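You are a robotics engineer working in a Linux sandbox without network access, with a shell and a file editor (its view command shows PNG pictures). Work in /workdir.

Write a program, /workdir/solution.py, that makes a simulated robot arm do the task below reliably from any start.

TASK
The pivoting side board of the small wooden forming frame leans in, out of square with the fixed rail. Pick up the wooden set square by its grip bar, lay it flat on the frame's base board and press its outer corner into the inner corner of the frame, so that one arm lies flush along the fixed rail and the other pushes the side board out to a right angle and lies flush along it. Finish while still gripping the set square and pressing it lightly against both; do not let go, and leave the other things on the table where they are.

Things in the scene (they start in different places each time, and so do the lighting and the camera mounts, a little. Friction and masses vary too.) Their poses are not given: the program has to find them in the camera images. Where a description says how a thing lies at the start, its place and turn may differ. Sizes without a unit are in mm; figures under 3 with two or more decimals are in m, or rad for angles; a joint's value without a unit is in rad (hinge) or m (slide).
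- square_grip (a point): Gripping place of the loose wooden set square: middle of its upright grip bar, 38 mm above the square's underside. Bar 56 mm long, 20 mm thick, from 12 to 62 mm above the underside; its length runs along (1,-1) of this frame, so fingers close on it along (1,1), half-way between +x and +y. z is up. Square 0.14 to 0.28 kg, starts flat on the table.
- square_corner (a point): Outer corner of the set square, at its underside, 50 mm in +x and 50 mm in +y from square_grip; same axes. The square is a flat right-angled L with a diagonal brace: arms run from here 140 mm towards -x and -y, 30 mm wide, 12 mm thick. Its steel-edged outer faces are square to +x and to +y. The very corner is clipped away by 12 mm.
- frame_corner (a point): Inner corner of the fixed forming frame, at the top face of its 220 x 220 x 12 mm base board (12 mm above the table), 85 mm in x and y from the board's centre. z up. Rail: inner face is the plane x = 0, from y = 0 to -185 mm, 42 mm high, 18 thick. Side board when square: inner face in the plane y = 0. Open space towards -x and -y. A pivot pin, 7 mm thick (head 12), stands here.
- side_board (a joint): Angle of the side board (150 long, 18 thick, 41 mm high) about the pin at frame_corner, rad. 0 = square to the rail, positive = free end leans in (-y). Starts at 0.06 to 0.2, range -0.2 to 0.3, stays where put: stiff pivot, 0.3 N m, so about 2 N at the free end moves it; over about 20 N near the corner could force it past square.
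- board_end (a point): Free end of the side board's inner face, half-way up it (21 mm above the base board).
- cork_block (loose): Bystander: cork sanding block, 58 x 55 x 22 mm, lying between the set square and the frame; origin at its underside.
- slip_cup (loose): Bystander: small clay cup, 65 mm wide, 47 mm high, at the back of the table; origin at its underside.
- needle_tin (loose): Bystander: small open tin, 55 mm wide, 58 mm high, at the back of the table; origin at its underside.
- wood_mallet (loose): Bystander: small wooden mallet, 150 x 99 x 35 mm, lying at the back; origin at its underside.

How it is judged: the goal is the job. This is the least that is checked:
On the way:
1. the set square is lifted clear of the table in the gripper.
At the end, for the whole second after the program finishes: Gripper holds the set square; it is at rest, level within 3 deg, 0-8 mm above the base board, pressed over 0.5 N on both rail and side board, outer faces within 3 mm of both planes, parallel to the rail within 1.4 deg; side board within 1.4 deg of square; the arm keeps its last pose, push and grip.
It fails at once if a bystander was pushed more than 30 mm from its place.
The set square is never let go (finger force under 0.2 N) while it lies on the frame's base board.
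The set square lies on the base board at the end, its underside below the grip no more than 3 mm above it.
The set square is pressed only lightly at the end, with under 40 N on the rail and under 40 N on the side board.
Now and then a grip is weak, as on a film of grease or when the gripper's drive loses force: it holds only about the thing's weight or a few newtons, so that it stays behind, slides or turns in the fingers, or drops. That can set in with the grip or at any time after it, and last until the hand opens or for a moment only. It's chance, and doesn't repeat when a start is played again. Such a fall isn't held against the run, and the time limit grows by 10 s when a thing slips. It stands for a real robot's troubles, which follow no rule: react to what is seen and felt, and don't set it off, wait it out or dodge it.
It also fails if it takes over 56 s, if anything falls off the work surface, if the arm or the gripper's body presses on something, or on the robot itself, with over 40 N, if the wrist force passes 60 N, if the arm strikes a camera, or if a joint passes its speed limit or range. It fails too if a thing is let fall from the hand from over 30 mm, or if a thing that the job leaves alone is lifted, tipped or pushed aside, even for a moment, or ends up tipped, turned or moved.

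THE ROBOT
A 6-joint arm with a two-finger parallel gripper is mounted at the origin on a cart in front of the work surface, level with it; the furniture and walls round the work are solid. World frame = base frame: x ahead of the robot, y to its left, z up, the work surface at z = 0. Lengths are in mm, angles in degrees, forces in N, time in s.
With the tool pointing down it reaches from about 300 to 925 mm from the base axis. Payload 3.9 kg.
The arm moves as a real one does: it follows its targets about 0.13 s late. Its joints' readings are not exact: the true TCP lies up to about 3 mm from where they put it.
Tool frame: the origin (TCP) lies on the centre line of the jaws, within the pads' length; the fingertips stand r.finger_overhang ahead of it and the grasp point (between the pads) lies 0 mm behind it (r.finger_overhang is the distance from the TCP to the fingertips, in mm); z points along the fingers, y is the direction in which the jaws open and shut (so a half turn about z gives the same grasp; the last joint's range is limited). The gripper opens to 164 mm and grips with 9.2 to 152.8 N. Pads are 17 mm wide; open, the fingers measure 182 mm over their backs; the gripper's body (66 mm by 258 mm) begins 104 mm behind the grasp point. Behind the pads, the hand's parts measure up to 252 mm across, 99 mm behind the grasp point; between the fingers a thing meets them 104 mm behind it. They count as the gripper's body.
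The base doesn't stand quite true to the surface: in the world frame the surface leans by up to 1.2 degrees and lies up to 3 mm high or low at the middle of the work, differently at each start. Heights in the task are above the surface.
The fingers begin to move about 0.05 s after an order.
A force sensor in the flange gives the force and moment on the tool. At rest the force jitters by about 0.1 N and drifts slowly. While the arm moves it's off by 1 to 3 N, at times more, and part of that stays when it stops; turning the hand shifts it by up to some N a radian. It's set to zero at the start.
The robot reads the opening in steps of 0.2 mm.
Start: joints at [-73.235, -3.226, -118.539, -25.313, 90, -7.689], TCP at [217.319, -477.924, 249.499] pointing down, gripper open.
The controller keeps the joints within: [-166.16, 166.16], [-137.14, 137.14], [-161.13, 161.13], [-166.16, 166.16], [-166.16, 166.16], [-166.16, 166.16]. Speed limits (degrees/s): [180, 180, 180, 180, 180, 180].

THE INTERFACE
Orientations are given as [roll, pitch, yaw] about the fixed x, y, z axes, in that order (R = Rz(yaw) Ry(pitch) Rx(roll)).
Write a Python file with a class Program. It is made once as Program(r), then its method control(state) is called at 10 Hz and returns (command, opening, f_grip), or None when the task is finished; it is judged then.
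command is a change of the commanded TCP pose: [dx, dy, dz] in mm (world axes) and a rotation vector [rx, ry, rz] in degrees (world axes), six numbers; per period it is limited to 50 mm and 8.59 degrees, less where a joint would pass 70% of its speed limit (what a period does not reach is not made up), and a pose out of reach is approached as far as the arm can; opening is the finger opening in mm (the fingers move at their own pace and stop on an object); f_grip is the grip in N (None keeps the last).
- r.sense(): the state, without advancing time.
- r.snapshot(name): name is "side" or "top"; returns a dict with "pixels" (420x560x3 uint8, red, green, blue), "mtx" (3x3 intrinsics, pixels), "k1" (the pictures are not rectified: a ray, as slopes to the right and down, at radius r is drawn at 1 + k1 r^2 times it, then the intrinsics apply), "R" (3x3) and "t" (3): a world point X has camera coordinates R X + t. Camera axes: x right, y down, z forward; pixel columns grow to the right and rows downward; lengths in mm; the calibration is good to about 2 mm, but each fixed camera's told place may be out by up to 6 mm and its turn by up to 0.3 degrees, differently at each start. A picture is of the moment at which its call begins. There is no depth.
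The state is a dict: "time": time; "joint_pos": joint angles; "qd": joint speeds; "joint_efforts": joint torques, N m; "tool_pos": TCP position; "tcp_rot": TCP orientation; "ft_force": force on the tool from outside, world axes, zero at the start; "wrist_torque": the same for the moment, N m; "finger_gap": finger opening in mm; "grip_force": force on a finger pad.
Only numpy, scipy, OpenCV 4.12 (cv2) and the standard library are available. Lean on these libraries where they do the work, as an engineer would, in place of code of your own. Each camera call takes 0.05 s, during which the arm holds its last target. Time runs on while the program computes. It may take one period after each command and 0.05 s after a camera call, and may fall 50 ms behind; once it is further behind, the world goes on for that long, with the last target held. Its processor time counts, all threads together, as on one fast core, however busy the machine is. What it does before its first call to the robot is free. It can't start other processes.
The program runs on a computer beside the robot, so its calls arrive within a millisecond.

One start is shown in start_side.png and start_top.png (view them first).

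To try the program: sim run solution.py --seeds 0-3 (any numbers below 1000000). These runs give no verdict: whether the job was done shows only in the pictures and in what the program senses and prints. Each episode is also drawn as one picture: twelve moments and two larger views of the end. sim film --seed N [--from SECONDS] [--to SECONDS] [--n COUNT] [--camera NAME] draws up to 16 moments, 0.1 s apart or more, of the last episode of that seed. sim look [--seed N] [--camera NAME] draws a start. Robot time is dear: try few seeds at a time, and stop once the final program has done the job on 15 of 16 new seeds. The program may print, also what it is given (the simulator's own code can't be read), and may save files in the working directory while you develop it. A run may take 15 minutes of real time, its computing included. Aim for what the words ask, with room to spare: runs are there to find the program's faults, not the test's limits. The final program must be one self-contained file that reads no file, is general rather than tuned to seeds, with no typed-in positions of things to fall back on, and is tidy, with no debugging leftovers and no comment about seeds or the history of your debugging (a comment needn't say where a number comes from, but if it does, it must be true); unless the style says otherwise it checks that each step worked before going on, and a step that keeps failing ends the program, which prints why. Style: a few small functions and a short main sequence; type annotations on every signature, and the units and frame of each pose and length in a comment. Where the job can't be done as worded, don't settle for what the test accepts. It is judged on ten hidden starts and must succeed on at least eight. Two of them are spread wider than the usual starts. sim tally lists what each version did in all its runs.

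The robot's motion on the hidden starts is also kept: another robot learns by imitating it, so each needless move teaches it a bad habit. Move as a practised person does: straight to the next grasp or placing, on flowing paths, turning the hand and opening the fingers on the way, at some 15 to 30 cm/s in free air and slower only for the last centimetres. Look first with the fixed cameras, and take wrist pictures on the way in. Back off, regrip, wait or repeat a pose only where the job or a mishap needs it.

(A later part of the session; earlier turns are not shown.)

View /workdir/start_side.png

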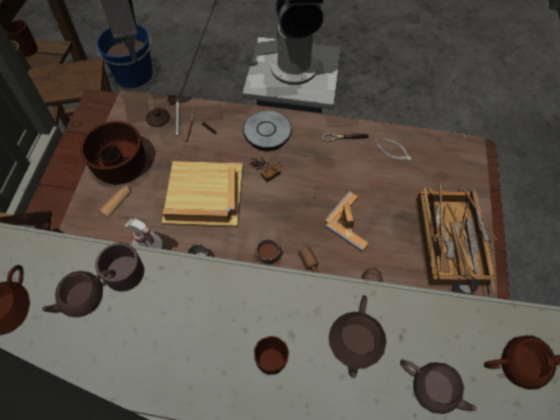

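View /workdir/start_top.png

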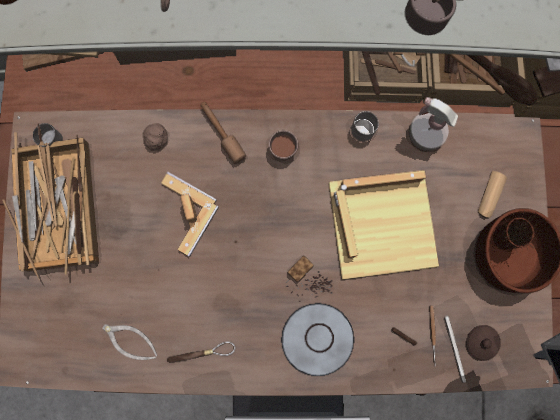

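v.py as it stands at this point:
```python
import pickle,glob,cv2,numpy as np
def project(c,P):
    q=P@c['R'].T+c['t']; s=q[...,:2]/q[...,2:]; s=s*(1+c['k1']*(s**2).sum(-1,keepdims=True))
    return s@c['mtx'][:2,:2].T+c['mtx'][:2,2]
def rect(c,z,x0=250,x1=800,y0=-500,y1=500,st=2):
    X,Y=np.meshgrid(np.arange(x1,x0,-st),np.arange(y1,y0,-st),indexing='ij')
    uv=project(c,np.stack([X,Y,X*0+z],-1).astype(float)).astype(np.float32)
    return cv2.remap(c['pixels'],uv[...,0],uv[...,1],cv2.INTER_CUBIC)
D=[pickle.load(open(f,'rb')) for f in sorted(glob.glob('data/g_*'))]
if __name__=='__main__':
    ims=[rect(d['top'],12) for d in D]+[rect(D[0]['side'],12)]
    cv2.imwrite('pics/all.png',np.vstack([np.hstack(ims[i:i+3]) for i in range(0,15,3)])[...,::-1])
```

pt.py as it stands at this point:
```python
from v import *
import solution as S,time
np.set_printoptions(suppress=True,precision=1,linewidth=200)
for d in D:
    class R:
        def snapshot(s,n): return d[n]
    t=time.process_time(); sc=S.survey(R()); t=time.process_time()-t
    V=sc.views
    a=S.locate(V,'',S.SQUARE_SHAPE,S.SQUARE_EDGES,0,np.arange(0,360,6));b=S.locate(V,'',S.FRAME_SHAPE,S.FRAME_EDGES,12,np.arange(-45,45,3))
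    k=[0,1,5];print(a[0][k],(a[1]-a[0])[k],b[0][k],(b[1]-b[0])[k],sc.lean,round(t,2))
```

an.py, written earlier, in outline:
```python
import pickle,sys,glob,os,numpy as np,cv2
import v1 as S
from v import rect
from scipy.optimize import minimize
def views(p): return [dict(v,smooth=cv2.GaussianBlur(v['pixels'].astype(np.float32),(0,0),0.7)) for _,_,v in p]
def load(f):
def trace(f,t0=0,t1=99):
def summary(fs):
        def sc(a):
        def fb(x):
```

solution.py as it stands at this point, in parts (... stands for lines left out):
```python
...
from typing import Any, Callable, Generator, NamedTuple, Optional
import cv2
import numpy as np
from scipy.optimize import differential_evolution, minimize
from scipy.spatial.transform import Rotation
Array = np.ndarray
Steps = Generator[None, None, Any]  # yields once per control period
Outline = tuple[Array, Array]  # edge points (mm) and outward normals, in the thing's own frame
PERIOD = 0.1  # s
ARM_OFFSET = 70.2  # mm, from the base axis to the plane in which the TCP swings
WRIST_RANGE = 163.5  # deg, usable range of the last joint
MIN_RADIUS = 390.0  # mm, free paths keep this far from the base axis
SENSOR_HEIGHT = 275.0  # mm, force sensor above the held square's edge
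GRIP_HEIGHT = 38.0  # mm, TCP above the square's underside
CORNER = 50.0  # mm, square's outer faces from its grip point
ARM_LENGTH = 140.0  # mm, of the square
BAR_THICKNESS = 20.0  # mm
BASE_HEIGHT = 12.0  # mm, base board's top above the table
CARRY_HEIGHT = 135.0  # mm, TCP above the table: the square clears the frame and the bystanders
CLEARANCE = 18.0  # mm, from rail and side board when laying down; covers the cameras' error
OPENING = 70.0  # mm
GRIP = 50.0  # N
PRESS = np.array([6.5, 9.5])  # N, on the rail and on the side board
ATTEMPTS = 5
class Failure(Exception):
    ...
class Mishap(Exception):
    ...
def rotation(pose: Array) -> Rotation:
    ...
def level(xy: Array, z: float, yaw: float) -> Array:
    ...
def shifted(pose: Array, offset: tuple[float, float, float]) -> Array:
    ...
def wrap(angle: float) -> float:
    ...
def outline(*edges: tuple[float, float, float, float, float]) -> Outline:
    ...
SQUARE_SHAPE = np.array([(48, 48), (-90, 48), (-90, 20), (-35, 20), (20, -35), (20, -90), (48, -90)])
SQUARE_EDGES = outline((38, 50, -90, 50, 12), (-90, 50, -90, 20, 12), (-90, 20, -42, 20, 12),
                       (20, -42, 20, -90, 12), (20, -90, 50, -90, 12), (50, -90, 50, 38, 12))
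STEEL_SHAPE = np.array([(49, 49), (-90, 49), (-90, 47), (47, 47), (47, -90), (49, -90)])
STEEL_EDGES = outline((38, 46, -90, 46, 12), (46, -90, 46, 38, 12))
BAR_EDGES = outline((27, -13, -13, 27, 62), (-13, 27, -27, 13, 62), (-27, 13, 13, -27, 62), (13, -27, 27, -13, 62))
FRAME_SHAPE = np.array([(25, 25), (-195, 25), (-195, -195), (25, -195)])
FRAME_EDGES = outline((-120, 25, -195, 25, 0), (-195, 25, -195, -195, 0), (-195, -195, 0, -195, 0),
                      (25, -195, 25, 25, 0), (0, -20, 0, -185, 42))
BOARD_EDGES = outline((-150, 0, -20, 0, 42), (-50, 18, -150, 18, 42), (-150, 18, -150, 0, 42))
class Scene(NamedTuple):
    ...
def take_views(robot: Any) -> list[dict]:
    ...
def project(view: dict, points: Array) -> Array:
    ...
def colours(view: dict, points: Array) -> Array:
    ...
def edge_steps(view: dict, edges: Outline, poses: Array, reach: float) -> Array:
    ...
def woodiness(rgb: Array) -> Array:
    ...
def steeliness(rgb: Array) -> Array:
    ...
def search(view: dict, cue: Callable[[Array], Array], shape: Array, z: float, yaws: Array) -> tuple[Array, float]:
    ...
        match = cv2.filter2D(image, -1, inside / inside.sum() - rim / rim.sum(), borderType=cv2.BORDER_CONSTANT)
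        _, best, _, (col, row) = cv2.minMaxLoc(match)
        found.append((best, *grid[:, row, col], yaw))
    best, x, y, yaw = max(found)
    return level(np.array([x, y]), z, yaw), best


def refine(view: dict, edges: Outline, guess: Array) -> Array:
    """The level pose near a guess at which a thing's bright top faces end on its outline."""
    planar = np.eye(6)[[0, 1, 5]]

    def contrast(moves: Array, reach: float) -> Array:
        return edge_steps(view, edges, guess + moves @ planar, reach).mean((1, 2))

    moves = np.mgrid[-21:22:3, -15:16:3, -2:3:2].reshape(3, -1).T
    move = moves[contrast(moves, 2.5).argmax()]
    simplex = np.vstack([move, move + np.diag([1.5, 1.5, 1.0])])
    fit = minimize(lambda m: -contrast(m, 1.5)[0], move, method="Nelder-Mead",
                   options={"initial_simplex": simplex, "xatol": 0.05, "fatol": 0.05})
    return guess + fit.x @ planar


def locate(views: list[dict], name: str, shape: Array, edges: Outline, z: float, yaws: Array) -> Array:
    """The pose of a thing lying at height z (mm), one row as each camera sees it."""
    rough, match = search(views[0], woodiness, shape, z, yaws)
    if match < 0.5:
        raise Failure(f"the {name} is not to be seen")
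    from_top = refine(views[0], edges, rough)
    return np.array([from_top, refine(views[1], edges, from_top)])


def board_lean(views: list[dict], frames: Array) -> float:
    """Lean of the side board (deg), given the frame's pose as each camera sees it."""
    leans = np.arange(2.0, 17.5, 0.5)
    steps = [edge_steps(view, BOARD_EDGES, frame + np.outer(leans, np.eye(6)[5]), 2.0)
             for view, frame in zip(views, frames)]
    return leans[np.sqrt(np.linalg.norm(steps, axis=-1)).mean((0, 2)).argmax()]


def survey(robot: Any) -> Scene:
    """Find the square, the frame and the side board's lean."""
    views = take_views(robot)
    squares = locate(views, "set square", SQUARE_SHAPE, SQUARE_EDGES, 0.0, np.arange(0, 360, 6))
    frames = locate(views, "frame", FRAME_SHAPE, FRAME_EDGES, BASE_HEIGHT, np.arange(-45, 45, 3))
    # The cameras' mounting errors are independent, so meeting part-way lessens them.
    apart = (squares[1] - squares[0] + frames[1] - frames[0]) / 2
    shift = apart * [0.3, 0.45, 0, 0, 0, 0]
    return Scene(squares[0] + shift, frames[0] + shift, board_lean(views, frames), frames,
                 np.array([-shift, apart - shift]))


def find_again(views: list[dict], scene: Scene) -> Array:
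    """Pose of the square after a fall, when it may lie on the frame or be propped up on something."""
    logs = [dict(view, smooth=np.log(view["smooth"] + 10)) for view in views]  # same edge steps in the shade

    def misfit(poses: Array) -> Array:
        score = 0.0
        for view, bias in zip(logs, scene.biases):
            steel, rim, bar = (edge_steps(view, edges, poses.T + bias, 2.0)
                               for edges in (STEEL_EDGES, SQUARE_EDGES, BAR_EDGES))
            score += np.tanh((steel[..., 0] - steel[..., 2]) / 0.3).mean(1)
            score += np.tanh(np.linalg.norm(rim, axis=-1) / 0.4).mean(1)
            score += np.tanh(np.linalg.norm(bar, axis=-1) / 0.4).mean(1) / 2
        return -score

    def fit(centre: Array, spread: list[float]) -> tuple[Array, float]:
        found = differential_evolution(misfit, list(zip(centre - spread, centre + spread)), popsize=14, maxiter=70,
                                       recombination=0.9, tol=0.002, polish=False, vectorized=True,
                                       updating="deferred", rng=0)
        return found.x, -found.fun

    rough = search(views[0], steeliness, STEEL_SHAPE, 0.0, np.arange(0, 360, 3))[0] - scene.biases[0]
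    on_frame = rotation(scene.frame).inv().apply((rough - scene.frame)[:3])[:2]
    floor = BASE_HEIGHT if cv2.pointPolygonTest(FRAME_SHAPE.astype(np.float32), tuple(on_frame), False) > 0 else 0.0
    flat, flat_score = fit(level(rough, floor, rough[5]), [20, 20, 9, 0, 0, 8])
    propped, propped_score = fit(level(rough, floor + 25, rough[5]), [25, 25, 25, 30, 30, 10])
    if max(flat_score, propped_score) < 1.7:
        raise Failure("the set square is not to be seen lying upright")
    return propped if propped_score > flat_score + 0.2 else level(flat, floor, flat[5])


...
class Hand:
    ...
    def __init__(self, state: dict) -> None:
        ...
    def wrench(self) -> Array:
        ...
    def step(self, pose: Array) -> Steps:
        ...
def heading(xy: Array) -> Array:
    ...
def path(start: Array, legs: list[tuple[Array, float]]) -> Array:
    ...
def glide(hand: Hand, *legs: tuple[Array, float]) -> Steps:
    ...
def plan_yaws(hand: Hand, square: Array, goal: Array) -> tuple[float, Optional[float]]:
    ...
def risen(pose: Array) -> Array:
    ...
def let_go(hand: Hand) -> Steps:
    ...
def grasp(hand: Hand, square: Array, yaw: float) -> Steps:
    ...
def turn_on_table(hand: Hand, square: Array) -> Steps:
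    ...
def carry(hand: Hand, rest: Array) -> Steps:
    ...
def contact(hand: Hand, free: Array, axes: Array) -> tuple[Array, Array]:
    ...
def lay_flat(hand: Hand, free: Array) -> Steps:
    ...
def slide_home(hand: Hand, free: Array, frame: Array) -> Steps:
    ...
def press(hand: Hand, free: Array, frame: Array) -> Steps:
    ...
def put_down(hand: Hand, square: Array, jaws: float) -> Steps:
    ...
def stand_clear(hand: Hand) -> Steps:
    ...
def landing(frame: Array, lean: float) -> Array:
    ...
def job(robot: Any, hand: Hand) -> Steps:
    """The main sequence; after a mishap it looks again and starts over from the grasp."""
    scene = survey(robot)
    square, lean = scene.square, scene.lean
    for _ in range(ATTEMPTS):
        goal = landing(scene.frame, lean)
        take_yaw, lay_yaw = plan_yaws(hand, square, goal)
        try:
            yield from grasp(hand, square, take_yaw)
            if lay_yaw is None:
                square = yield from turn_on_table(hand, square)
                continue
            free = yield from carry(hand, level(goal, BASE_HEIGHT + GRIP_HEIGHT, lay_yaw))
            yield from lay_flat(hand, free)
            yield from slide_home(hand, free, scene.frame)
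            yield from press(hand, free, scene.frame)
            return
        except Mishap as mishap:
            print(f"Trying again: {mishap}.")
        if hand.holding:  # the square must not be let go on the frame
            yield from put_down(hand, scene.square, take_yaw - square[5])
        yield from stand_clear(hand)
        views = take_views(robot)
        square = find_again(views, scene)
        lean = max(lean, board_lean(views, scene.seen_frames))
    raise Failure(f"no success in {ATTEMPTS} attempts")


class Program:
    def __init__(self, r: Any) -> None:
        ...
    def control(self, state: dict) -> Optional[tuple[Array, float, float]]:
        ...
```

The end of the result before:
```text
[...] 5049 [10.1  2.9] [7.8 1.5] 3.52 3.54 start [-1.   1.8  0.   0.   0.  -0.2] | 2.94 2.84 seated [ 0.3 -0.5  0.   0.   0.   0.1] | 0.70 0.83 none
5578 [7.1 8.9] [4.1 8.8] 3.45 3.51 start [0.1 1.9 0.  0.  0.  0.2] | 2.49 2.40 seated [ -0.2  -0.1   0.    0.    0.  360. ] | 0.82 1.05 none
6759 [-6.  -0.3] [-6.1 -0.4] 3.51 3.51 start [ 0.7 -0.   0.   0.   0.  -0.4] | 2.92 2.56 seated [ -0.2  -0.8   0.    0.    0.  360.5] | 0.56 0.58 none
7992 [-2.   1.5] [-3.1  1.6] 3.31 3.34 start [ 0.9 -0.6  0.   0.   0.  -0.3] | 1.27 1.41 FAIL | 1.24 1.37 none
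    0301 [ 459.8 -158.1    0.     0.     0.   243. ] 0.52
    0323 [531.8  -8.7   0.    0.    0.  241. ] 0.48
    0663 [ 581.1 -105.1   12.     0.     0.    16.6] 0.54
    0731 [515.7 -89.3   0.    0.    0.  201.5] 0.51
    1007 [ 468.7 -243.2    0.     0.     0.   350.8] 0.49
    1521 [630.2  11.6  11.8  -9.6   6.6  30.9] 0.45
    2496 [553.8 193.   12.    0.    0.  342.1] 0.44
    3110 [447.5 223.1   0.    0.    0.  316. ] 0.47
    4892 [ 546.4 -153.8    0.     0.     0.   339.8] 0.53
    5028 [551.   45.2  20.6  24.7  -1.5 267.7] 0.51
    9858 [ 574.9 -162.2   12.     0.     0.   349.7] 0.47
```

```bash
cd /workdir; python3 - <<'E'
s=open('solution.py').read()
def rep(a,b):
    global s
    assert a in s,a
    s=s.replace(a,b)
def block(a,b,new):
    global s
    s=s[:s.index(a)]+new+s[s.index(b):]
rep('''guess: Array) -> Array:
    """The level pose near a guess at which''','''guess: Array, radius: int) -> Array:
    """The level pose within about radius (mm) of a guess at which''')
rep("np.mgrid[-21:22:3, -15:16:3, -2:3:2]","np.mgrid[-radius:radius + 1:3, -radius:radius + 1:3, -2:3:2]")
block("def locate(","def board_lean",'''def locate(view: dict, name: str, shape: Array, edges: Outline, z: float, yaws: Array) -> Array:
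    """The pose of a wooden thing lying at height z (mm), at about one of the yaws (deg)."""
    rough, match = search(view, woodiness, shape, z, yaws)
    if match < 0.5:
        raise Failure(f"the {name} is not to be seen")
    return refine(view, edges, rough, 12)


''')
block("def survey(","def find_again",'''def survey(views: list[dict]) -> Scene:
    """Find the square, the frame and the side board's lean in the top and side pictures."""
    top, side = views
    square = locate(top, "set square", SQUARE_SHAPE, SQUARE_EDGES, 0.0, np.arange(0, 360, 6))
    frame = locate(top, "frame", FRAME_SHAPE, FRAME_EDGES, BASE_HEIGHT, np.arange(-45, 45, 3))
    square_apart = refine(side, SQUARE_EDGES, square, 24) - square
    frames = np.array([frame, refine(side, FRAME_EDGES, frame + square_apart, 6)])
    # The cameras' mounting errors are independent, so meeting part-way lessens them.
    apart = (square_apart + frames[1] - frames[0]) / 2
    shift = apart * [0.3, 0.45, 0, 0, 0, 0]
    return Scene(square + shift, frame + shift, board_lean(views, frames), frames, np.array([-shift, apart - shift]))


''')
rep("survey(robot)","survey(take_views(robot))")
open('solution.py','w').write(s)
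E
cat > pt.py <<'E'
from v import *
import solution as S,time
np.set_printoptions(suppress=True,precision=1,linewidth=200)
P=[[d['top'],d['side']] for d in D]+[[p[2] for p in pickle.load(open(f,'rb'))[1][:2]] for f in sorted(glob.glob('old/*'))]
for p in P:
    class R:
        def snapshot(s,n): return p[n=='side']
    V=S.take_views(R());t=time.process_time(); sc=S.survey(V); t=time.process_time()-t
    L=np.arange(2,17.5,.5);st=[S.edge_steps(v,S.BOARD_EDGES,f+np.outer(L,np.eye(6)[5]),2.) for v,f in zip(V,sc.seen_frames)];q=np.sqrt(np.linalg.norm(st,axis=-1)).mean((0,2))
    far=np.abs(L-sc.lean)>2.6
    k=[0,1,5];print(sc.square[k],sc.frame[k],(sc.seen_frames[1]-sc.seen_frames[0])[k],(sc.biases[1]-sc.biases[0])[k],sc.lean,'2nd',L[far][q[far].argmax()],round(q[far].max()/q.max(),2),round(t,2))
E
OMP_NUM_THREADS=1 python3 pt.py
(cat solution.py wrap.txt drop.txt; echo "SALT=0;SPAN=(5,26)") > dev.py; sim run dev.py --seeds 0,1,3,9 | grep -v drawn;  python3 an.py 4
```

View /workdir/pics/z.png

```text
[ 534.9 -134.   178. ] [633.9 295.1 -14.1] [-10.1   4.6   0.7] [-8.1  4.3  0.7] 10.5 2nd 17.0 0.73 0.24
[421.5 260.4 101.3] [633.9 -15.8  13.1] [ 5.  -9.  -0.3] [ 4.4 -8.6 -0.2] 4.5 2nd 7.5 0.59 0.23
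[629.7 142.5  18.2] [661.  -59.    2.4] [ 3.5  5.  -0.2] [ 3.   4.4 -0.1] 5.0 2nd 2.0 0.98 0.23
[ 599.  -125.    35.1] [628.5 288.3 -11.8] [4.4 5.1 0.9] [6.1 5.3 0.9] 9.0 2nd 12.0 0.79 0.23
[ 554.5 -182.9  336.2] [607.3 331.9 -12.1] [ 1.4 -5.5  0.3] [ 2.3 -5.6  0.5] 7.5 2nd 15.0 0.84 0.23
[453.9 227.7 316. ] [612.2 -74.5  -6.1] [ 4.4 -0.9  0.7] [ 0.1 -1.3  0.7] 12.5 2nd 6.0 0.88 0.23
[ 501.2 -253.   126.5] [637.9 307.4  -3.4] [ 3.7  7.8 -0.1] [ 2.1  9.  -0.2] 4.0 2nd 7.0 0.77 0.23
[491.6  88.8 258. ] [675.7 -91.9  -7.7] [-2.1  1.7  0.6] [-3.4  1.   0.4] 8.5 2nd 4.5 0.88 0.23
[ 521.5 -194.   129.1] [605.5 274.    8.2] [-1.5 -4.3  0.1] [-2.9 -4.6  0.1] 7.0 2nd 10.0 0.82 0.23
[631.1 127.3 217.9] [666.9 -86.2   7.9] [-4.4  2.6  0.4] [-5.7  1.4  0.3] 7.0 2nd 4.0 0.81 0.23
[ 473.2 -243.2  352.4] [584.2 220.3 -10.1] [-4.6  3.7  0.2] [-3.   3.4  0.5] 10.5 2nd 13.5 0.89 0.23
[ 450.3 -189.5  232.3] [625.8 327.1 -13.4] [15.  -1.4  0.4] [15.1 -1.8  0.3] 9.0 2nd 6.0 0.63 0.24
[583.  279.9 234.6] [711.5 -57.2  -9.3] [-3.3 -5.2  0.2] [-4.2 -5.1  0.1] 10.5 2nd 7.5 0.71 0.23
[471.8 283.4 276.7] [618.2 -75.4  -6.7] [-11.4  -2.6   0.3] [-13.   -2.3   0.3] 12.0 2nd 8.5 0.88 0.23
[547.8 160.5 108.3] [693.  -50.5   0.1] [  8.3 -14.9   0.7] [  7.6 -15.2   0.6] 12.5 2nd 8.0 0.9 0.23
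[514.4 282.8 187.8] [ 662.2 -180.8   -4.7] [-6.8 10.1  0.1] [-7.4  9.2 -0.3] 11.5 2nd 2.0 0.8 0.23
[514.4 282.8 187.8] [ 662.2 -180.8   -4.7] [-6.8 10.1  0.1] [-7.4  9.2 -0.3] 11.5 2nd 2.0 0.8 0.24
[421.5 260.4 101.3] [633.8 -16.   13.1] [ 5.  -9.  -0.3] [ 4.2 -8.7 -0.1] 4.5 2nd 7.5 0.58 0.23
[ 575.8 -255.   229.1] [592.5 327.4 -11.8] [-12.1  -7.5  -0.1] [-13.5  -5.8  -0.2] 7.5 2nd 11.5 0.9 0.23
[629.7 142.5  18.2] [661.1 -59.    2.4] [ 3.6  4.7 -0.2] [ 3.   4.4 -0.2] 5.0 2nd 2.0 0.97 0.23
[ 524.6 -112.    45.4] [600.9 307.6 -13.1] [ 2.1 -4.  -0.2] [ 0.6 -3.1 -0.2] 9.5 2nd 13.5 0.77 0.23
[ 524.6 -112.    45.4] [600.9 307.6 -13.1] [ 2.1 -4.  -0.2] [ 0.6 -3.1 -0.2] 9.5 2nd 13.5 0.77 0.23
[ 598.9 -125.    35.2] [628.5 288.2 -11.8] [4.5 5.  0.9] [6.2 5.1 0.8] 9.0 2nd 12.0 0.78 0.24
[510.9 159.8  65.1] [ 683.7 -106.4    0.6] [ 8.7 -1.1 -1.1] [ 9.1  0.  -0.6] 6.0 2nd 3.0 0.72 0.23
[ 527.4 -217.5  196.1] [614.4 225.9  -6.3] [ 6.8  0.8 -0.7] [ 2.4  1.1 -0.8] 5.5 2nd 8.5 0.8 0.23
[ 527.4 -217.5  196.1] [614.4 225.9  -6.3] [ 6.8  0.8 -0.7] [ 2.4  1.1 -0.8] 5.5 2nd 8.5 0.8 0.24
[ 588.2 -126.5   66.7] [553.2 337.6   6.1] [11.2 -3.8  0.6] [10.8 -3.6  0.5] 5.5 2nd 2.5 0.77 0.22
[ 588.2 -126.5   66.7] [553.2 337.6   6.1] [11.2 -3.8  0.6] [10.8 -3.6  0.5] 5.5 2nd 2.5 0.77 0.23
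[455.4 197.1  30.4] [ 635.5 -120.1   -0.8] [-12.1  -7.5   0.2] [-13.   -8.    0.2] 6.5 2nd 2.0 0.67 0.23
[ 534.9 -134.2  178. ] [633.9 294.9 -14.1] [-10.1   4.3   0.6] [-8.2  4.   0.7] 10.5 2nd 17.0 0.73 0.23
[ 520.9 -271.4  246.5] [592.2 283.7   3.2] [10.3  2.5 -0.2] [ 7.9  1.4 -0.3] 8.5 2nd 11.5 0.75 0.23
[ 544.9 -187.5  210. ] [596.6 373.5  -3.5] [ 6.9  9.  -0.5] [ 4.   8.8 -0.6] 5.5 2nd 2.5 0.7 0.23
[ 637.8 -196.9  119. ] [664.3 224.2 -11.3] [-6.3 -0.3  0.4] [-6.2 -0.4  0.5] 6.5 2nd 9.5 0.72 0.23
[509.5 122.7  84. ] [680.7 -62.3   4.2] [-2.   1.6  0.1] [-3.2  1.6  0.1] 9.0 2nd 5.5 0.88 0.23
seed 0: ran (23.37 s, 0.82 s of it while the program computed)
  peaks (forces smoothed over 0.04 s; joint_speed as a share of its limit): {'wrist_N': 20.68, 'joint_speed': 0.35}
  printed:
    DROP at 19
    Trying again: the square slipped out of the fingers.
    done at 19.3 5028_18007
seed 1: ran (25.47 s, 0.82 s of it while the program computed)
  peaks (forces smoothed over 0.04 s; joint_speed as a share of its limit): {'wrist_N': 14.81, 'joint_speed': 0.3}
  printed:
    DROP at 24
    Trying again: the square slipped out of the fingers.
    done at 21.4 0663_18007
seed 3: ran (24.62 s, 0.78 s of it while the program computed)
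  peaks (forces smoothed over 0.04 s; joint_speed as a share of its limit): {'wrist_N': 16.52, 'joint_speed': 0.29}
  printed:
    DROP at 13
    Trying again: the square slipped out of the fingers.
    done at 20.5 1521_18007
seed 9: ran (32.28 s, 0.83 s of it while the program computed)
  peaks (forces smoothed over 0.04 s; joint_speed as a share of its limit): {'wrist_N': 14.62, 'joint_speed': 0.44}
  printed:
    DROP at 6
    Trying again: the square slipped out of the fingers.
    done at 28.2 4308_18007
4 run
5028_18007 grasp@0.1 carry@3.7 and_clear@5.8 grasp@7.7 carry@11.1 lay_flat@14.7 lide_home@15.2 press@18.3 hold@19.3
    F end [-4.9 -9.5  3.5] [-4.8 -9.6  3.4] peak [12.0 15.5 13.2] pos [-54.3 -51.2  51.2] tilt [ 0.4 -0.9] dyaw 0.04 gap 19.7 grip 50
    board angle -0.0 (free fit -0.0)  square off [-1.2 -0.3 -0.4]
0663_18007 grasp@0.1 carry@4.7 and_clear@7.3 grasp@9.6 carry@13.4 lide_home@16.1 press@19.4 hold@21.4
    board angle 1.3 (free fit 1.4)  square off [0.0 2.4 0.5]
1521_18007 grasp@0.1 carry@4.7 and_clear@6.2 grasp@8.2 carry@11.8 lay_flat@15.2 lide_home@15.5 press@19.0 hold@20.5
    F end [-7.8 -9.2  6.0] [-7.4 -9.7  5.6] peak [11.7  9.8 11.0] pos [-49.0 -46.0  49.3] tilt [-0.1 -0.5] dyaw -0.75 gap 19.7 grip 50
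    board angle 1.1 (free fit -0.8)  square off [ 3.6 -2.1 -0.1]
4308_18007 grasp@0.1 _on_table@4.6 le/let_go@5.5 grasp@5.7 carry@10.1 and_clear@10.9 grasp@13.0 carry@16.9 lay_flat@21.9 lide_home@22.5 press@25.6 hold@28.2
    F end [ -7.7 -10.0   6.9] [ -7.5 -10.1   6.9] peak [11.7 10.2 12.4] pos [-57.9 -48.3  53.0] tilt [-0.2  1.1] dyaw -0.25 gap 19.7 grip 50
    board angle 0.6 (free fit 0.5)  square off [ 2.7  1.6 -0.4]
```

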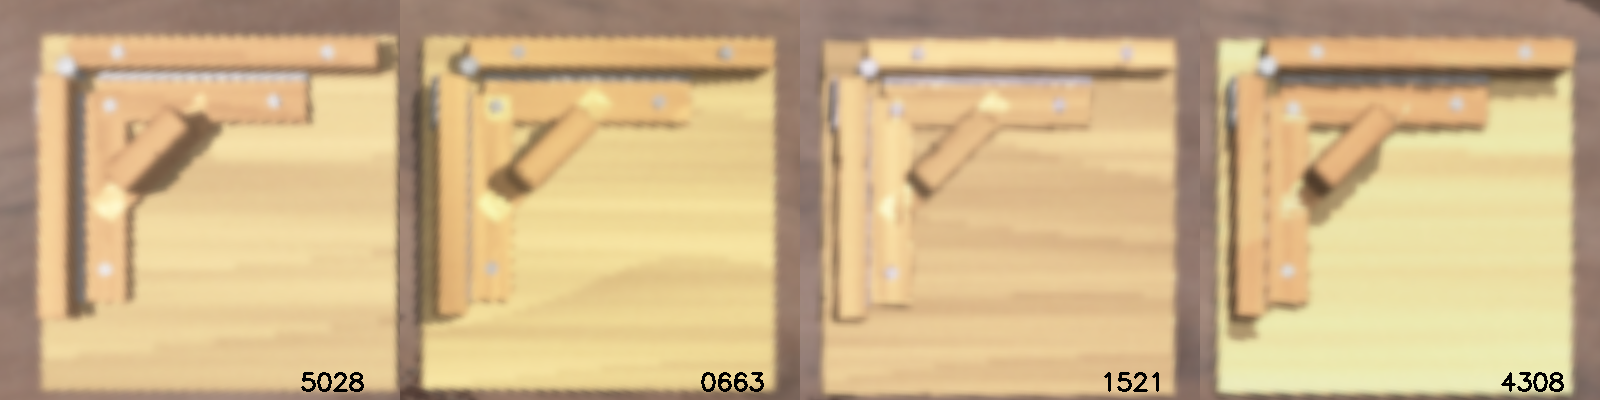

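```bash
cd /workdir; python3 an.py t 0663 17.6 21.5 | cut -c1-150; python3 an.py t 4308 4.2 6.4 | cut -c1-150; python3 an.py t 4308 25.4 28.3 | cut -c1-150; cat > v5.py <<'E'
from an import *
fs=sorted(glob.glob('data/r_*'),key=os.path.getmtime)[-4:]
ims=[]
for f in fs:
    log,pics,fr=load(f);R=S.about_z(fr[2]);o=np.r_[fr[:2],12];V=views(pics[-2:]);V[0]['smooth']=V[0]['pixels'].astype(np.float32)
    g=np.stack(np.meshgrid(np.arange(30,-200,-.3),np.arange(35,-15,-.125),indexing='ij'),-1)
    im=S.colours(V[0],np.concatenate([g,g[...,:1]*0+42],-1)@R.T+o).astype(np.uint8)
    for y in(18,0): im[::4,int((35-y)*8)]=(0,0,255)
    ims.append(im)
cv2.imwrite('pics/z.png',np.hstack(ims)[...,::-1])
E
python3 v5.py
```

View /workdir/pics/z.png

```text
17.7 slide_home [-48.2 -68.3  52.2] [0.00 0.00 0.04] e [-1.6 -1.1 -0.2] F [-6.3  2.1 -0.6] M [ -15 2336  158] 19.7 49.8
17.8 slide_home [-48.4 -66.6  52.2] [0.00 0.00 0.22] e [-1.3 -2.7 -0.7] F [-7.6  2.0 -0.3] M [-129 2833  188] 19.7 49.8
17.9 slide_home [-48.6 -65.1  52.2] [0.00 0.00 0.38] e [-1.0 -4.1 -0.7] F [-7.4  0.6 -0.8] M [-437 2754  145] 19.7 49.8
18.0 slide_home [-48.8 -63.7  52.2] [0.00 0.00 0.48] e [-0.9 -4.5 -0.9] F [-5.1  0.9 -1.9] M [-385 2118   66] 19.7 49.9
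18.1 slide_home [-48.8 -62.6  52.2] [0.00 0.00 0.50] e [-0.8 -4.3 -0.9] F [-3.7  1.3 -1.7] M [-325 1804  -58] 19.7 49.9
18.2 slide_home [-48.9 -61.5  52.2] [0.00 0.00 0.46] e [-0.8 -4.0 -0.8] F [-3.2  0.5 -1.9] M [-295 1686 -186] 19.7 50.0
18.3 slide_home [-49.0 -60.6  52.2] [0.00 0.00 0.39] e [-0.8 -3.6 -0.8] F [-2.6  0.6 -2.0] M [-290 1597 -241] 19.7 50.0
18.4 slide_home [-49.0 -59.7  52.2] [0.00 0.00 0.35] e [-0.7 -3.6 -0.7] F [-3.3 -1.7 -1.7] M [-943 1701 -175] 19.7 50.0
18.5 slide_home [-49.1 -58.8  52.2] [0.00 0.00 0.34] e [-0.6 -3.7 -0.6] F [-3.3 -1.5 -1.9] M [-923 1593 -134] 19.7 49.9
18.6 slide_home [-49.1 -57.9  52.2] [0.00 0.00 0.33] e [-0.6 -3.7 -0.5] F [-2.7 -1.2 -2.4] M [-908 1523  -91] 19.7 49.9
18.7 slide_home [-49.1 -57.0  52.2] [0.00 0.00 0.34] e [-0.6 -3.7 -0.5] F [-2.3 -1.6 -2.4] M [-890 1435  -55] 19.7 49.9
18.8 slide_home [-49.2 -56.1  52.2] [0.00 0.00 0.35] e [-0.6 -3.7 -0.5] F [-2.2 -1.4 -2.5] M [-878 1394  -56] 19.7 49.9
18.9 slide_home [-49.2 -55.2  52.2] [0.00 0.00 0.35] e [-0.5 -3.7 -0.5] F [-2.2 -1.5 -2.2] M [-869 1343  -65] 19.7 49.9
19.0 slide_home [-49.2 -54.3  52.2] [0.00 0.00 0.35] e [-0.5 -3.7 -0.4] F [-1.9 -1.6 -2.0] M [-877 1319  -59] 19.7 49.9
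19.1 slide_home [-49.2 -53.4  52.2] [0.00 0.00 0.35] e [-0.5 -3.7 -0.4] F [-1.9 -1.8 -2.3] M [-853 1302  -71] 19.7 49.9
19.2 slide_home [-49.2 -52.5  52.2] [0.00 0.00 0.35] e [-0.5 -3.7 -0.4] F [-2.1 -1.5 -1.9] M [-882 1271  -62] 19.7 49.9
19.3 slide_home [-49.2 -51.6  52.2] [0.00 0.00 0.35] e [-0.5 -3.7 -0.4] F [-1.5 -1.6 -2.4] M [-861 1268  -62] 19.7 49.9
19.4 press [-49.0 -52.1  52.2] [0.00 0.00 0.35] e [-0.7 -2.8 -0.3] F [-0.4 -4.7 -3.6] M [-1796   989   -46] 19.7 49.9
19.5 press [-48.8 -51.9  52.2] [0.00 0.00 0.35] e [-0.9 -2.8 -0.1] F [-0.2 -5.6 -4.0] M [-2186   986   -39] 19.7 49.9
19.6 press [-48.6 -51.9  52.2] [0.00 0.00 0.35] e [-1.1 -2.9 -0.1] F [-0.1 -5.8 -3.9] M [-2182   959   -39] 19.7 49.9
19.7 press [-48.5 -51.8  52.2] [0.00 0.00 0.35] e [-1.3 -3.0 -0.1] F [-0.7 -6.1 -3.4] M [-2268  1002   -15] 19.7 49.9
19.8 press [-48.3 -51.8  52.2] [0.00 0.00 0.35] e [-1.5 -2.9 -0.2] F [-0.7 -6.8 -3.4] M [-2383  1032   -20] 19.7 49.9
19.9 press [-48.1 -51.8  52.2] [0.00 0.00 0.35] e [-1.6 -3.0 -0.1] F [-0.6 -7.0 -2.7] M [-2478  1063   -16] 19.7 49.9
20.0 press [-48.0 -51.7  51.9] [0.00 0.00 0.35] e [-1.7 -3.0  0.2] F [-2.3 -7.0 -2.7] M [-2403  1385   -11] 19.7 49.9
20.1 press [-48.0 -51.7  51.6] [0.00 0.00 0.35] e [-1.7 -3.0  0.5] F [-3.7 -6.6 -2.3] M [-2274  1787   -25] 19.7 49.9
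20.2 press [-48.0 -51.6  51.3] [0.00 0.00 0.35] e [-1.6 -3.1  0.8] F [-4.9 -6.1  0.2] M [-2208  2021   -29] 19.7 49.9
20.3 press [-48.1 -51.6  51.0] [0.00 0.00 0.35] e [-1.6 -3.2  0.9] F [-4.4 -6.2  0.5] M [-2254  1998   -19] 19.7 49.9
20.4 press [-48.1 -51.5  50.7] [0.00 0.00 0.35] e [-1.5 -3.2  0.9] F [-5.9 -6.1  0.5] M [-2132  2343   -20] 19.7 49.9
20.5 press [-48.3 -51.4  50.4] [0.00 0.00 0.35] e [-1.4 -3.4  0.9] F [-6.8 -5.3  0.5] M [-2015  2686   -31] 19.7 49.9
20.6 press [-48.5 -51.2  50.1] [0.00 0.00 0.35] e [-1.1 -3.5  1.0] F [-8.5 -4.9  0.8] M [-1846  3112   -49] 19.7 49.9
20.7 press [-48.7 -51.1  49.8] [0.00 0.00 0.35] e [-0.9 -3.7  1.1] F [-8.3 -5.3  1.3] M [-1898  3114   -46] 19.7 49.9
20.8 press [-49.0 -51.0  49.5] [0.00 0.00 0.35] e [-0.7 -3.8  1.3] F [-9.3 -5.3  3.3] M [-1880  3234   -47] 19.7 49.9
20.9 press [-49.1 -50.9  49.5] [0.00 0.00 0.35] e [-0.6 -3.9  1.2] F [-9.6 -5.7  4.5] M [-1882  3266   -43] 19.7 49.9
21.0 press [-49.2 -50.9  49.5] [0.00 0.00 0.35] e [-0.6 -3.9  1.2] F [-8.7 -6.1  4.9] M [-1970  3095   -37] 19.7 49.9
21.1 press [-49.2 -50.8  49.5] [0.00 0.00 0.35] e [-0.5 -3.9  1.2] F [-7.2 -6.7  3.5] M [-2144  2643   -38] 19.7 49.9
21.2 press [-49.3 -50.8  49.5] [0.00 0.00 0.35] e [-0.5 -4.0  1.2] F [-6.0 -6.7  2.9] M [-2191  2416   -32] 19.7 49.9
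21.3 press [-49.3 -50.8  49.5] [0.00 0.00 0.35] e [-0.4 -4.0  1.2] F [-5.7 -6.9  3.0] M [-2205  2295   -28] 19.7 49.9
21.4 hold [-49.3 -50.8  49.5] [0.00 0.00 0.35] e [-0.4 -4.0  1.2] F [-5.5 -7.2  2.7] M [-2229  2223   -35] 19.7 49.9
21.5 hold [-49.3 -50.8  49.5] [0.00 0.00 0.35] e [-0.5 -3.9  1.2] F [-5.1 -6.8  2.9] M [-2241  2180   -38] 19.7 49.9
4.2 grasp [ -7.5 217.0  38.0] [0.00 0.00 29.86] e [0.1 0.0 1.7] F [-0.8  3.2 -0.7] M [  3 -11 -26] 66.8 0.0
4.3 grasp [ -7.5 217.0  38.0] [0.00 0.00 29.86] e [0.2 0.0 1.0] F [-0.7  3.2  0.3] M [ 11 -23 -23] 53.8 0.0
4.4 grasp [ -7.5 217.0  38.0] [0.00 0.00 29.86] e [0.2 0.0 0.8] F [-0.9  3.6  0.1] M [ 16  -6 -10] 39.3 0.0
4.5 grasp [ -7.5 217.0  38.0] [0.00 0.00 29.86] e [0.2 0.0 0.7] F [-1.0  3.1  0.3] M [  8 -15 -14] 24.3 0.0
4.6 turn_on_table [ -7.5 217.0  38.3] [0.00 0.00 29.71] e [ 0.2 -0.0  0.4] F [-1.1  3.8  1.4] M [ 25 130 -34] 19.7 50.0
4.7 turn_on_table [ -7.5 217.0  39.3] [0.00 0.00 29.26] e [ 0.2 -0.1 -0.6] F [-0.7  4.1  1.7] M [135  73 -34] 19.7 50.0
4.8 turn_on_table [ -7.5 217.0  41.1] [0.00 0.00 28.35] e [ 0.2 -0.2 -2.4] F [0.2 3.6 1.4] M [ -30 -170   10] 19.7 50.0
4.9 turn_on_table [ -7.5 217.0  42.7] [0.00 0.00 27.12] e [-0.4 -0.4 -3.9] F [-0.1  3.5 -2.3] M [ 23  -9 -29] 19.7 50.0
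5.0 turn_on_table [ -7.5 217.0  43.0] [0.00 0.00 25.69] e [-0.9 -0.4 -3.1] F [-0.3  3.0 -3.0] M [  1 -27 -18] 19.7 50.0
5.1 turn_on_table [ -7.5 217.0  41.9] [0.00 0.00 24.38] e [-1.1 -0.4 -0.5] F [-0.1  3.3 -2.6] M [ 12   0 -27] 19.7 50.0
5.2 turn_on_table [ -7.5 217.0  40.3] [0.00 0.00 23.37] e [-0.7 -0.4  2.0] F [-0.7  3.1 -2.0] M [ 13 -43 -17] 19.7 50.0
5.3 turn_on_table [ -7.5 217.0  39.3] [0.00 0.00 22.85] e [-0.5 -0.5  3.0] F [-0.4  2.6 -2.8] M [ -6   0 -21] 19.7 50.0
5.4 turn_on_table [ -7.5 217.0  39.0] [0.00 0.00 22.68] e [-0.0 -0.5  2.6] F [ 0.3  2.5 -3.0] M [  0 -26 -25] 19.7 50.0
5.5 turn_on_table/let_go [ -7.5 217.0  39.0] [0.00 0.00 22.68] e [ 0.3 -0.5  1.6] F [-0.6  2.4 -3.0] M [ -6 -20 -10] 19.7 50.0
5.6 turn_on_table/let_go [ -7.5 217.0  39.0] [0.00 0.00 22.68] e [ 0.5 -0.4  1.2] F [-0.5  3.1 -0.1] M [ 17   6 -31] 23.0 0.0
5.7 grasp [ -7.5 217.0  41.0] [0.00 0.00 22.68] e [ 0.6 -0.4 -0.9] F [-0.2  3.0 -0.2] M [  2  -1 -17] 35.8 0.0
5.8 grasp [ -7.5 217.0  47.0] [0.00 0.00 22.68] e [ 0.5 -0.4 -7.0] F [-0.1  2.8 -0.4] M [ 15  -8 -16] 50.6 0.0
5.9 grasp [ -7.5 217.0  59.0] [0.00 0.00 22.68] e [ -0.2  -0.4 -18.0] F [-0.3  2.9 -1.9] M [-11   0  -3] 65.1 0.0
6.0 grasp [ -7.5 217.0  75.0] [0.00 0.00 22.68] e [ -0.7  -0.4 -28.8] F [-0.5  2.8 -1.8] M [ -4  -2 -14] 69.4 0.0
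6.1 grasp [ -7.5 217.0  93.0] [0.00 0.00 22.68] e [ -0.3  -0.4 -35.7] F [ 0.1  2.9 -1.7] M [  6 -23 -11] 69.9 0.0
6.2 grasp [ -7.5 217.0 109.7] [0.00 0.00 23.28] e [ -0.0  -0.4 -37.5] F [ 0.0  3.1 -2.3] M [-16 -14 -17] 70.1 0.0
6.3 grasp [ -7.5 217.0 123.0] [0.00 0.00 25.35] e [  0.2  -0.4 -33.8] F [-0.3  2.5 -0.7] M [-11 -22 -14] 70.1 0.0
6.4 grasp [ -7.5 217.0 131.1] [0.00 0.00 29.80] e [  0.4  -0.5 -25.3] F [-0.6  2.9 -0.3] M [  2  -2 -22] 70.1 0.0
25.5 slide_home [-57.5 -44.9  54.6] [-0.20 1.06 -0.25] e [-0.4 -3.6 -0.0] F [-3.0 -3.5 -3.6] M [-1385   901  -130] 19.7 50.0
25.6 press [-57.3 -45.5  54.6] [-0.20 1.06 -0.25] e [-0.5 -2.9  0.2] F [-3.0 -7.1 -4.4] M [-2333   845  -105] 19.7 50.0
25.7 press [-57.1 -45.4  54.6] [-0.20 1.06 -0.25] e [-0.8 -2.7  0.3] F [-2.5 -7.7 -4.9] M [-2678   798   -63] 19.7 50.0
25.8 press [-56.9 -45.4  54.6] [-0.20 1.06 -0.25] e [-0.9 -2.7  0.3] F [-2.8 -7.9 -4.8] M [-2643   770   -69] 19.7 50.0
25.9 press [-56.8 -45.5  54.6] [-0.20 1.06 -0.25] e [-1.1 -2.7  0.3] F [-2.7 -8.1 -5.0] M [-2648   772   -50] 19.7 50.0
26.0 press [-56.6 -45.5  54.6] [-0.20 1.06 -0.25] e [-1.3 -2.8  0.3] F [-2.5 -7.9 -5.0] M [-2635   780   -51] 19.7 50.0
26.1 press [-56.4 -45.5  54.6] [-0.20 1.06 -0.25] e [-1.5 -2.7  0.3] F [-2.9 -8.2 -4.9] M [-2712   837   -54] 19.7 50.0
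26.2 press [-56.3 -45.4  54.3] [-0.20 1.06 -0.25] e [-1.5 -2.8  0.7] F [-4.7 -7.5 -3.5] M [-2513  1402   -57] 19.7 50.0
26.3 press [-56.3 -45.4  54.0] [-0.20 1.06 -0.25] e [-1.5 -2.8  1.0] F [-5.9 -6.8 -3.0] M [-2411  1747   -69] 19.7 50.0
26.4 press [-56.4 -45.3  53.7] [-0.20 1.06 -0.25] e [-1.4 -3.0  1.2] F [-7.6 -7.1 -0.3] M [-2331  2030   -69] 19.7 50.0
26.5 press [-56.4 -45.2  53.4] [-0.20 1.06 -0.25] e [-1.4 -3.0  1.3] F [-6.8 -7.0  0.5] M [-2408  1938   -44] 19.7 50.0
26.6 press [-56.5 -45.2  53.1] [-0.20 1.06 -0.25] e [-1.2 -3.1  1.4] F [-8.4 -6.6  0.4] M [-2250  2359   -64] 19.7 50.0
26.7 press [-56.7 -45.0  52.8] [-0.20 1.06 -0.25] e [-1.0 -3.2  1.5] F [-9.6 -6.4  0.8] M [-2094  2739   -63] 19.7 50.0
26.8 press [-56.9 -44.9  52.5] [-0.20 1.06 -0.25] e [-0.8 -3.4  1.6] F [-11.7  -5.4   0.9] M [-1889  3232   -85] 19.7 50.0
26.9 press [-57.2 -44.7  52.2] [-0.20 1.06 -0.25] e [-0.6 -3.6  1.7] F [-10.7  -5.8   0.8] M [-2035  2990   -74] 19.7 50.0
27.0 press [-57.4 -44.6  51.9] [-0.20 1.06 -0.25] e [-0.4 -3.7  1.8] F [-10.0  -6.3   1.1] M [-2186  2694   -66] 19.7 50.0
27.1 press [-57.5 -44.5  51.6] [-0.20 1.06 -0.25] e [-0.3 -3.7  2.0] F [-8.9 -6.9  1.1] M [-2336  2440   -58] 19.7 50.0
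27.2 press [-57.6 -44.5  51.3] [-0.20 1.06 -0.25] e [-0.3 -3.7  2.2] F [-8.1 -7.5  0.8] M [-2449  2226   -31] 19.7 50.0
27.3 press [-57.7 -44.5  51.0] [-0.20 1.06 -0.25] e [-0.2 -3.7  2.3] F [-7.7 -7.6  0.6] M [-2516  2063   -34] 19.7 50.0
27.4 press [-57.7 -44.5  51.0] [-0.20 1.06 -0.25] e [-0.1 -3.8  2.2] F [-9.4 -7.4  3.8] M [-2361  2501   -51] 19.7 50.0
27.5 press [-57.8 -44.4  51.0] [-0.20 1.06 -0.25] e [-0.0 -3.8  2.1] F [-10.6  -6.8   5.9] M [-2220  2844   -60] 19.7 50.0
27.6 press [-57.9 -44.4  51.0] [-0.20 1.06 -0.25] e [ 0.0 -3.9  2.1] F [-10.3  -7.1   5.6] M [-2258  2730   -50] 19.7 50.0
27.7 press [-57.9 -44.4  51.0] [-0.20 1.06 -0.25] e [ 0.1 -3.9  2.1] F [-9.3 -7.6  5.4] M [-2353  2547   -56] 19.7 50.0
27.8 press [-58.0 -44.4  51.0] [-0.20 1.06 -0.25] e [ 0.1 -4.0  2.1] F [-9.0 -7.9  5.0] M [-2433  2392   -47] 19.7 50.0
27.9 press [-58.0 -44.4  51.0] [-0.20 1.06 -0.25] e [ 0.2 -3.9  2.1] F [-8.4 -8.2  4.8] M [-2493  2266   -49] 19.7 50.0
28.0 press [-58.1 -44.4  51.0] [-0.20 1.06 -0.25] e [ 0.2 -3.9  2.1] F [-7.9 -8.4  4.9] M [-2535  2159   -37] 19.7 50.0
28.1 press [-58.1 -44.4  51.0] [-0.20 1.06 -0.25] e [ 0.2 -3.9  2.0] F [-7.8 -8.6  4.7] M [-2571  2102   -48] 19.7 50.0
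28.2 hold [-58.1 -44.4  51.0] [-0.20 1.06 -0.25] e [ 0.2 -3.9  2.0] F [-7.7 -8.5  4.5] M [-2581  2045   -34] 19.7 50.0
28.3 hold [-58.1 -44.4  51.0] [-0.20 1.06 -0.25] e [ 0.3 -3.9  2.1] F [-7.6 -8.5  4.6] M [-2597  2032   -48] 19.7 50.0
```

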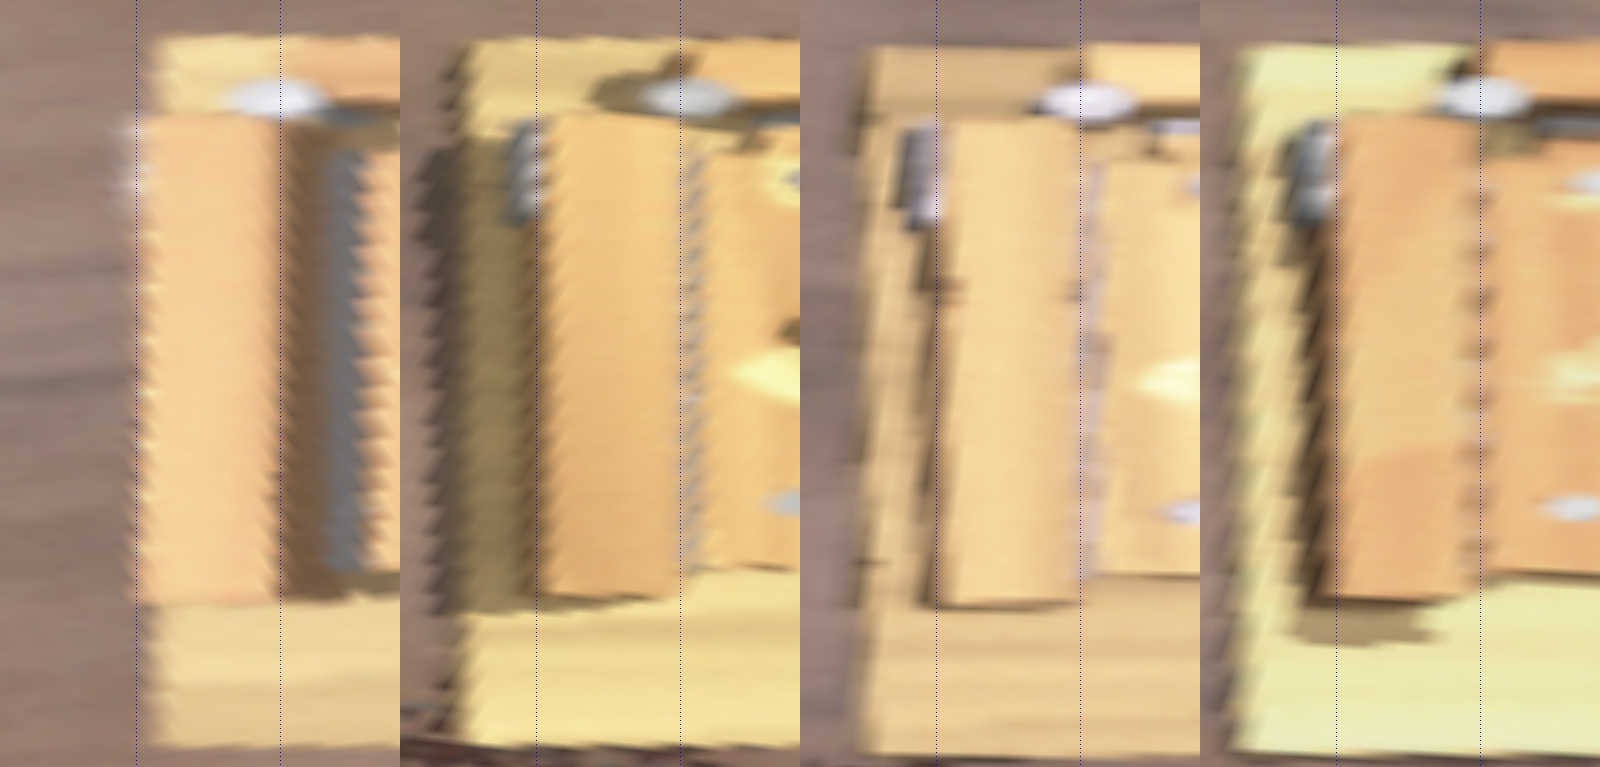

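```bash
cd /workdir; cat > ang.py <<'E'
from an import *
def slope(v,fr,z,along,across,axis):
    # angle at which an averaged cross-profile is sharpest
    R=S.about_z(fr[2]);o=np.r_[fr[:2],12];A,C=np.meshgrid(np.arange(*along,.5),np.arange(*across,.25),indexing='ij')
    out=[];angs=np.arange(-3,3,.05)
    for a in angs:
        c=C+(A-A.mean())*np.tan(np.radians(a))*(1 if axis==0 else -1)
        P=np.stack([A,c,A*0+z] if axis==0 else [c,A,A*0+z],-1)
        p=S.colours(v,P@R.T+o).mean(0); out.append((np.diff(p,axis=0)**2).sum())
    out=np.array(out);w=np.clip(out-(out.max()-0.15*np.ptp(out)),0,None);return (w*angs).sum()/w.sum()
def measure(f):
    log,pics,fr=load(f);V=views(pics[-2:]);V0=views(pics[:2])
    b=slope(V[0],fr,42,(-140,-42),(-4,22),0);r=slope(V[0],fr,42,(-175,-15),(14,30),1)
    r0=slope(V0[0],fr,0,(-185,-10),(-202,-188),0)
    q=slope(V[0],fr,12,(-135,-30),(-8,-1),1)
    H=[l for l in log if l[0]=='hold'][-1]
    return b-(r+r0)/2,r-r0,q-(r+r0)/2,(H[1][5]-fr[2]+45+90)%180-90
if __name__=='__main__':
    for f in sorted(glob.glob(sys.argv[1]),key=os.path.getmtime)[-int(sys.argv[2]):]: print(f[-14:-4],'board %.2f (ref spread %.2f) square %.2f hand %.2f'%measure(f))
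E
python3 ang.py 'old/r_*' 30; echo; python3 ang.py 'data/r_*' 4
```

```text
1521_17007 board -0.54 (ref spread 0.31) square -0.20 hand -0.21
5028_17007 board -0.07 (ref spread 0.13) square 0.09 hand 0.17
0663_17007 board -0.49 (ref spread -0.25) square -0.02 hand 0.03
2496_17007 board -0.02 (ref spread 0.03) square 2.58 hand 0.08
6759_17121 board 0.15 (ref spread 0.04) square 0.57 hand 0.10
1051_17121 board -0.26 (ref spread 0.07) square 0.01 hand 0.02
7992_17121 board -0.13 (ref spread 0.20) square -2.97 hand 0.12
3854_17121 board 0.05 (ref spread -0.53) square -1.00 hand -0.31
4289_17141 board -0.08 (ref spread 0.22) square -0.44 hand 0.00
5578_17139 board -0.01 (ref spread 0.40) square 0.16 hand 0.00
0119_17139 board -0.51 (ref spread 0.25) square -0.38 hand 0.26
0595_17141 board 0.22 (ref spread -0.21) square 0.53 hand 0.11
5049_17161 board 0.04 (ref spread 0.01) square 0.07 hand -0.22
2022_17158 board 0.71 (ref spread -0.04) square 0.36 hand 1.20
4514_17165 board 0.36 (ref spread 0.35) square 1.35 hand 0.15
4238_17160 board -0.95 (ref spread 0.08) square 0.12 hand 0.85
2022_17518 board 0.07 (ref spread -0.05) square -0.34 hand -0.46
4289_17518 board -0.12 (ref spread 0.23) square -0.38 hand 0.31
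0595_17518 board 0.19 (ref spread -0.22) square 0.52 hand 0.03
4238_17518 board -0.21 (ref spread 0.09) square -0.21 hand -0.32

5028_18007 board -0.13 (ref spread 0.12) square -0.07 hand 0.04
0663_18007 board -0.09 (ref spread -0.25) square 0.06 hand 0.35
1521_18007 board -0.01 (ref spread 0.32) square 0.07 hand -0.75
4308_18007 board -0.13 (ref spread -0.17) square 0.55 hand -0.25
```

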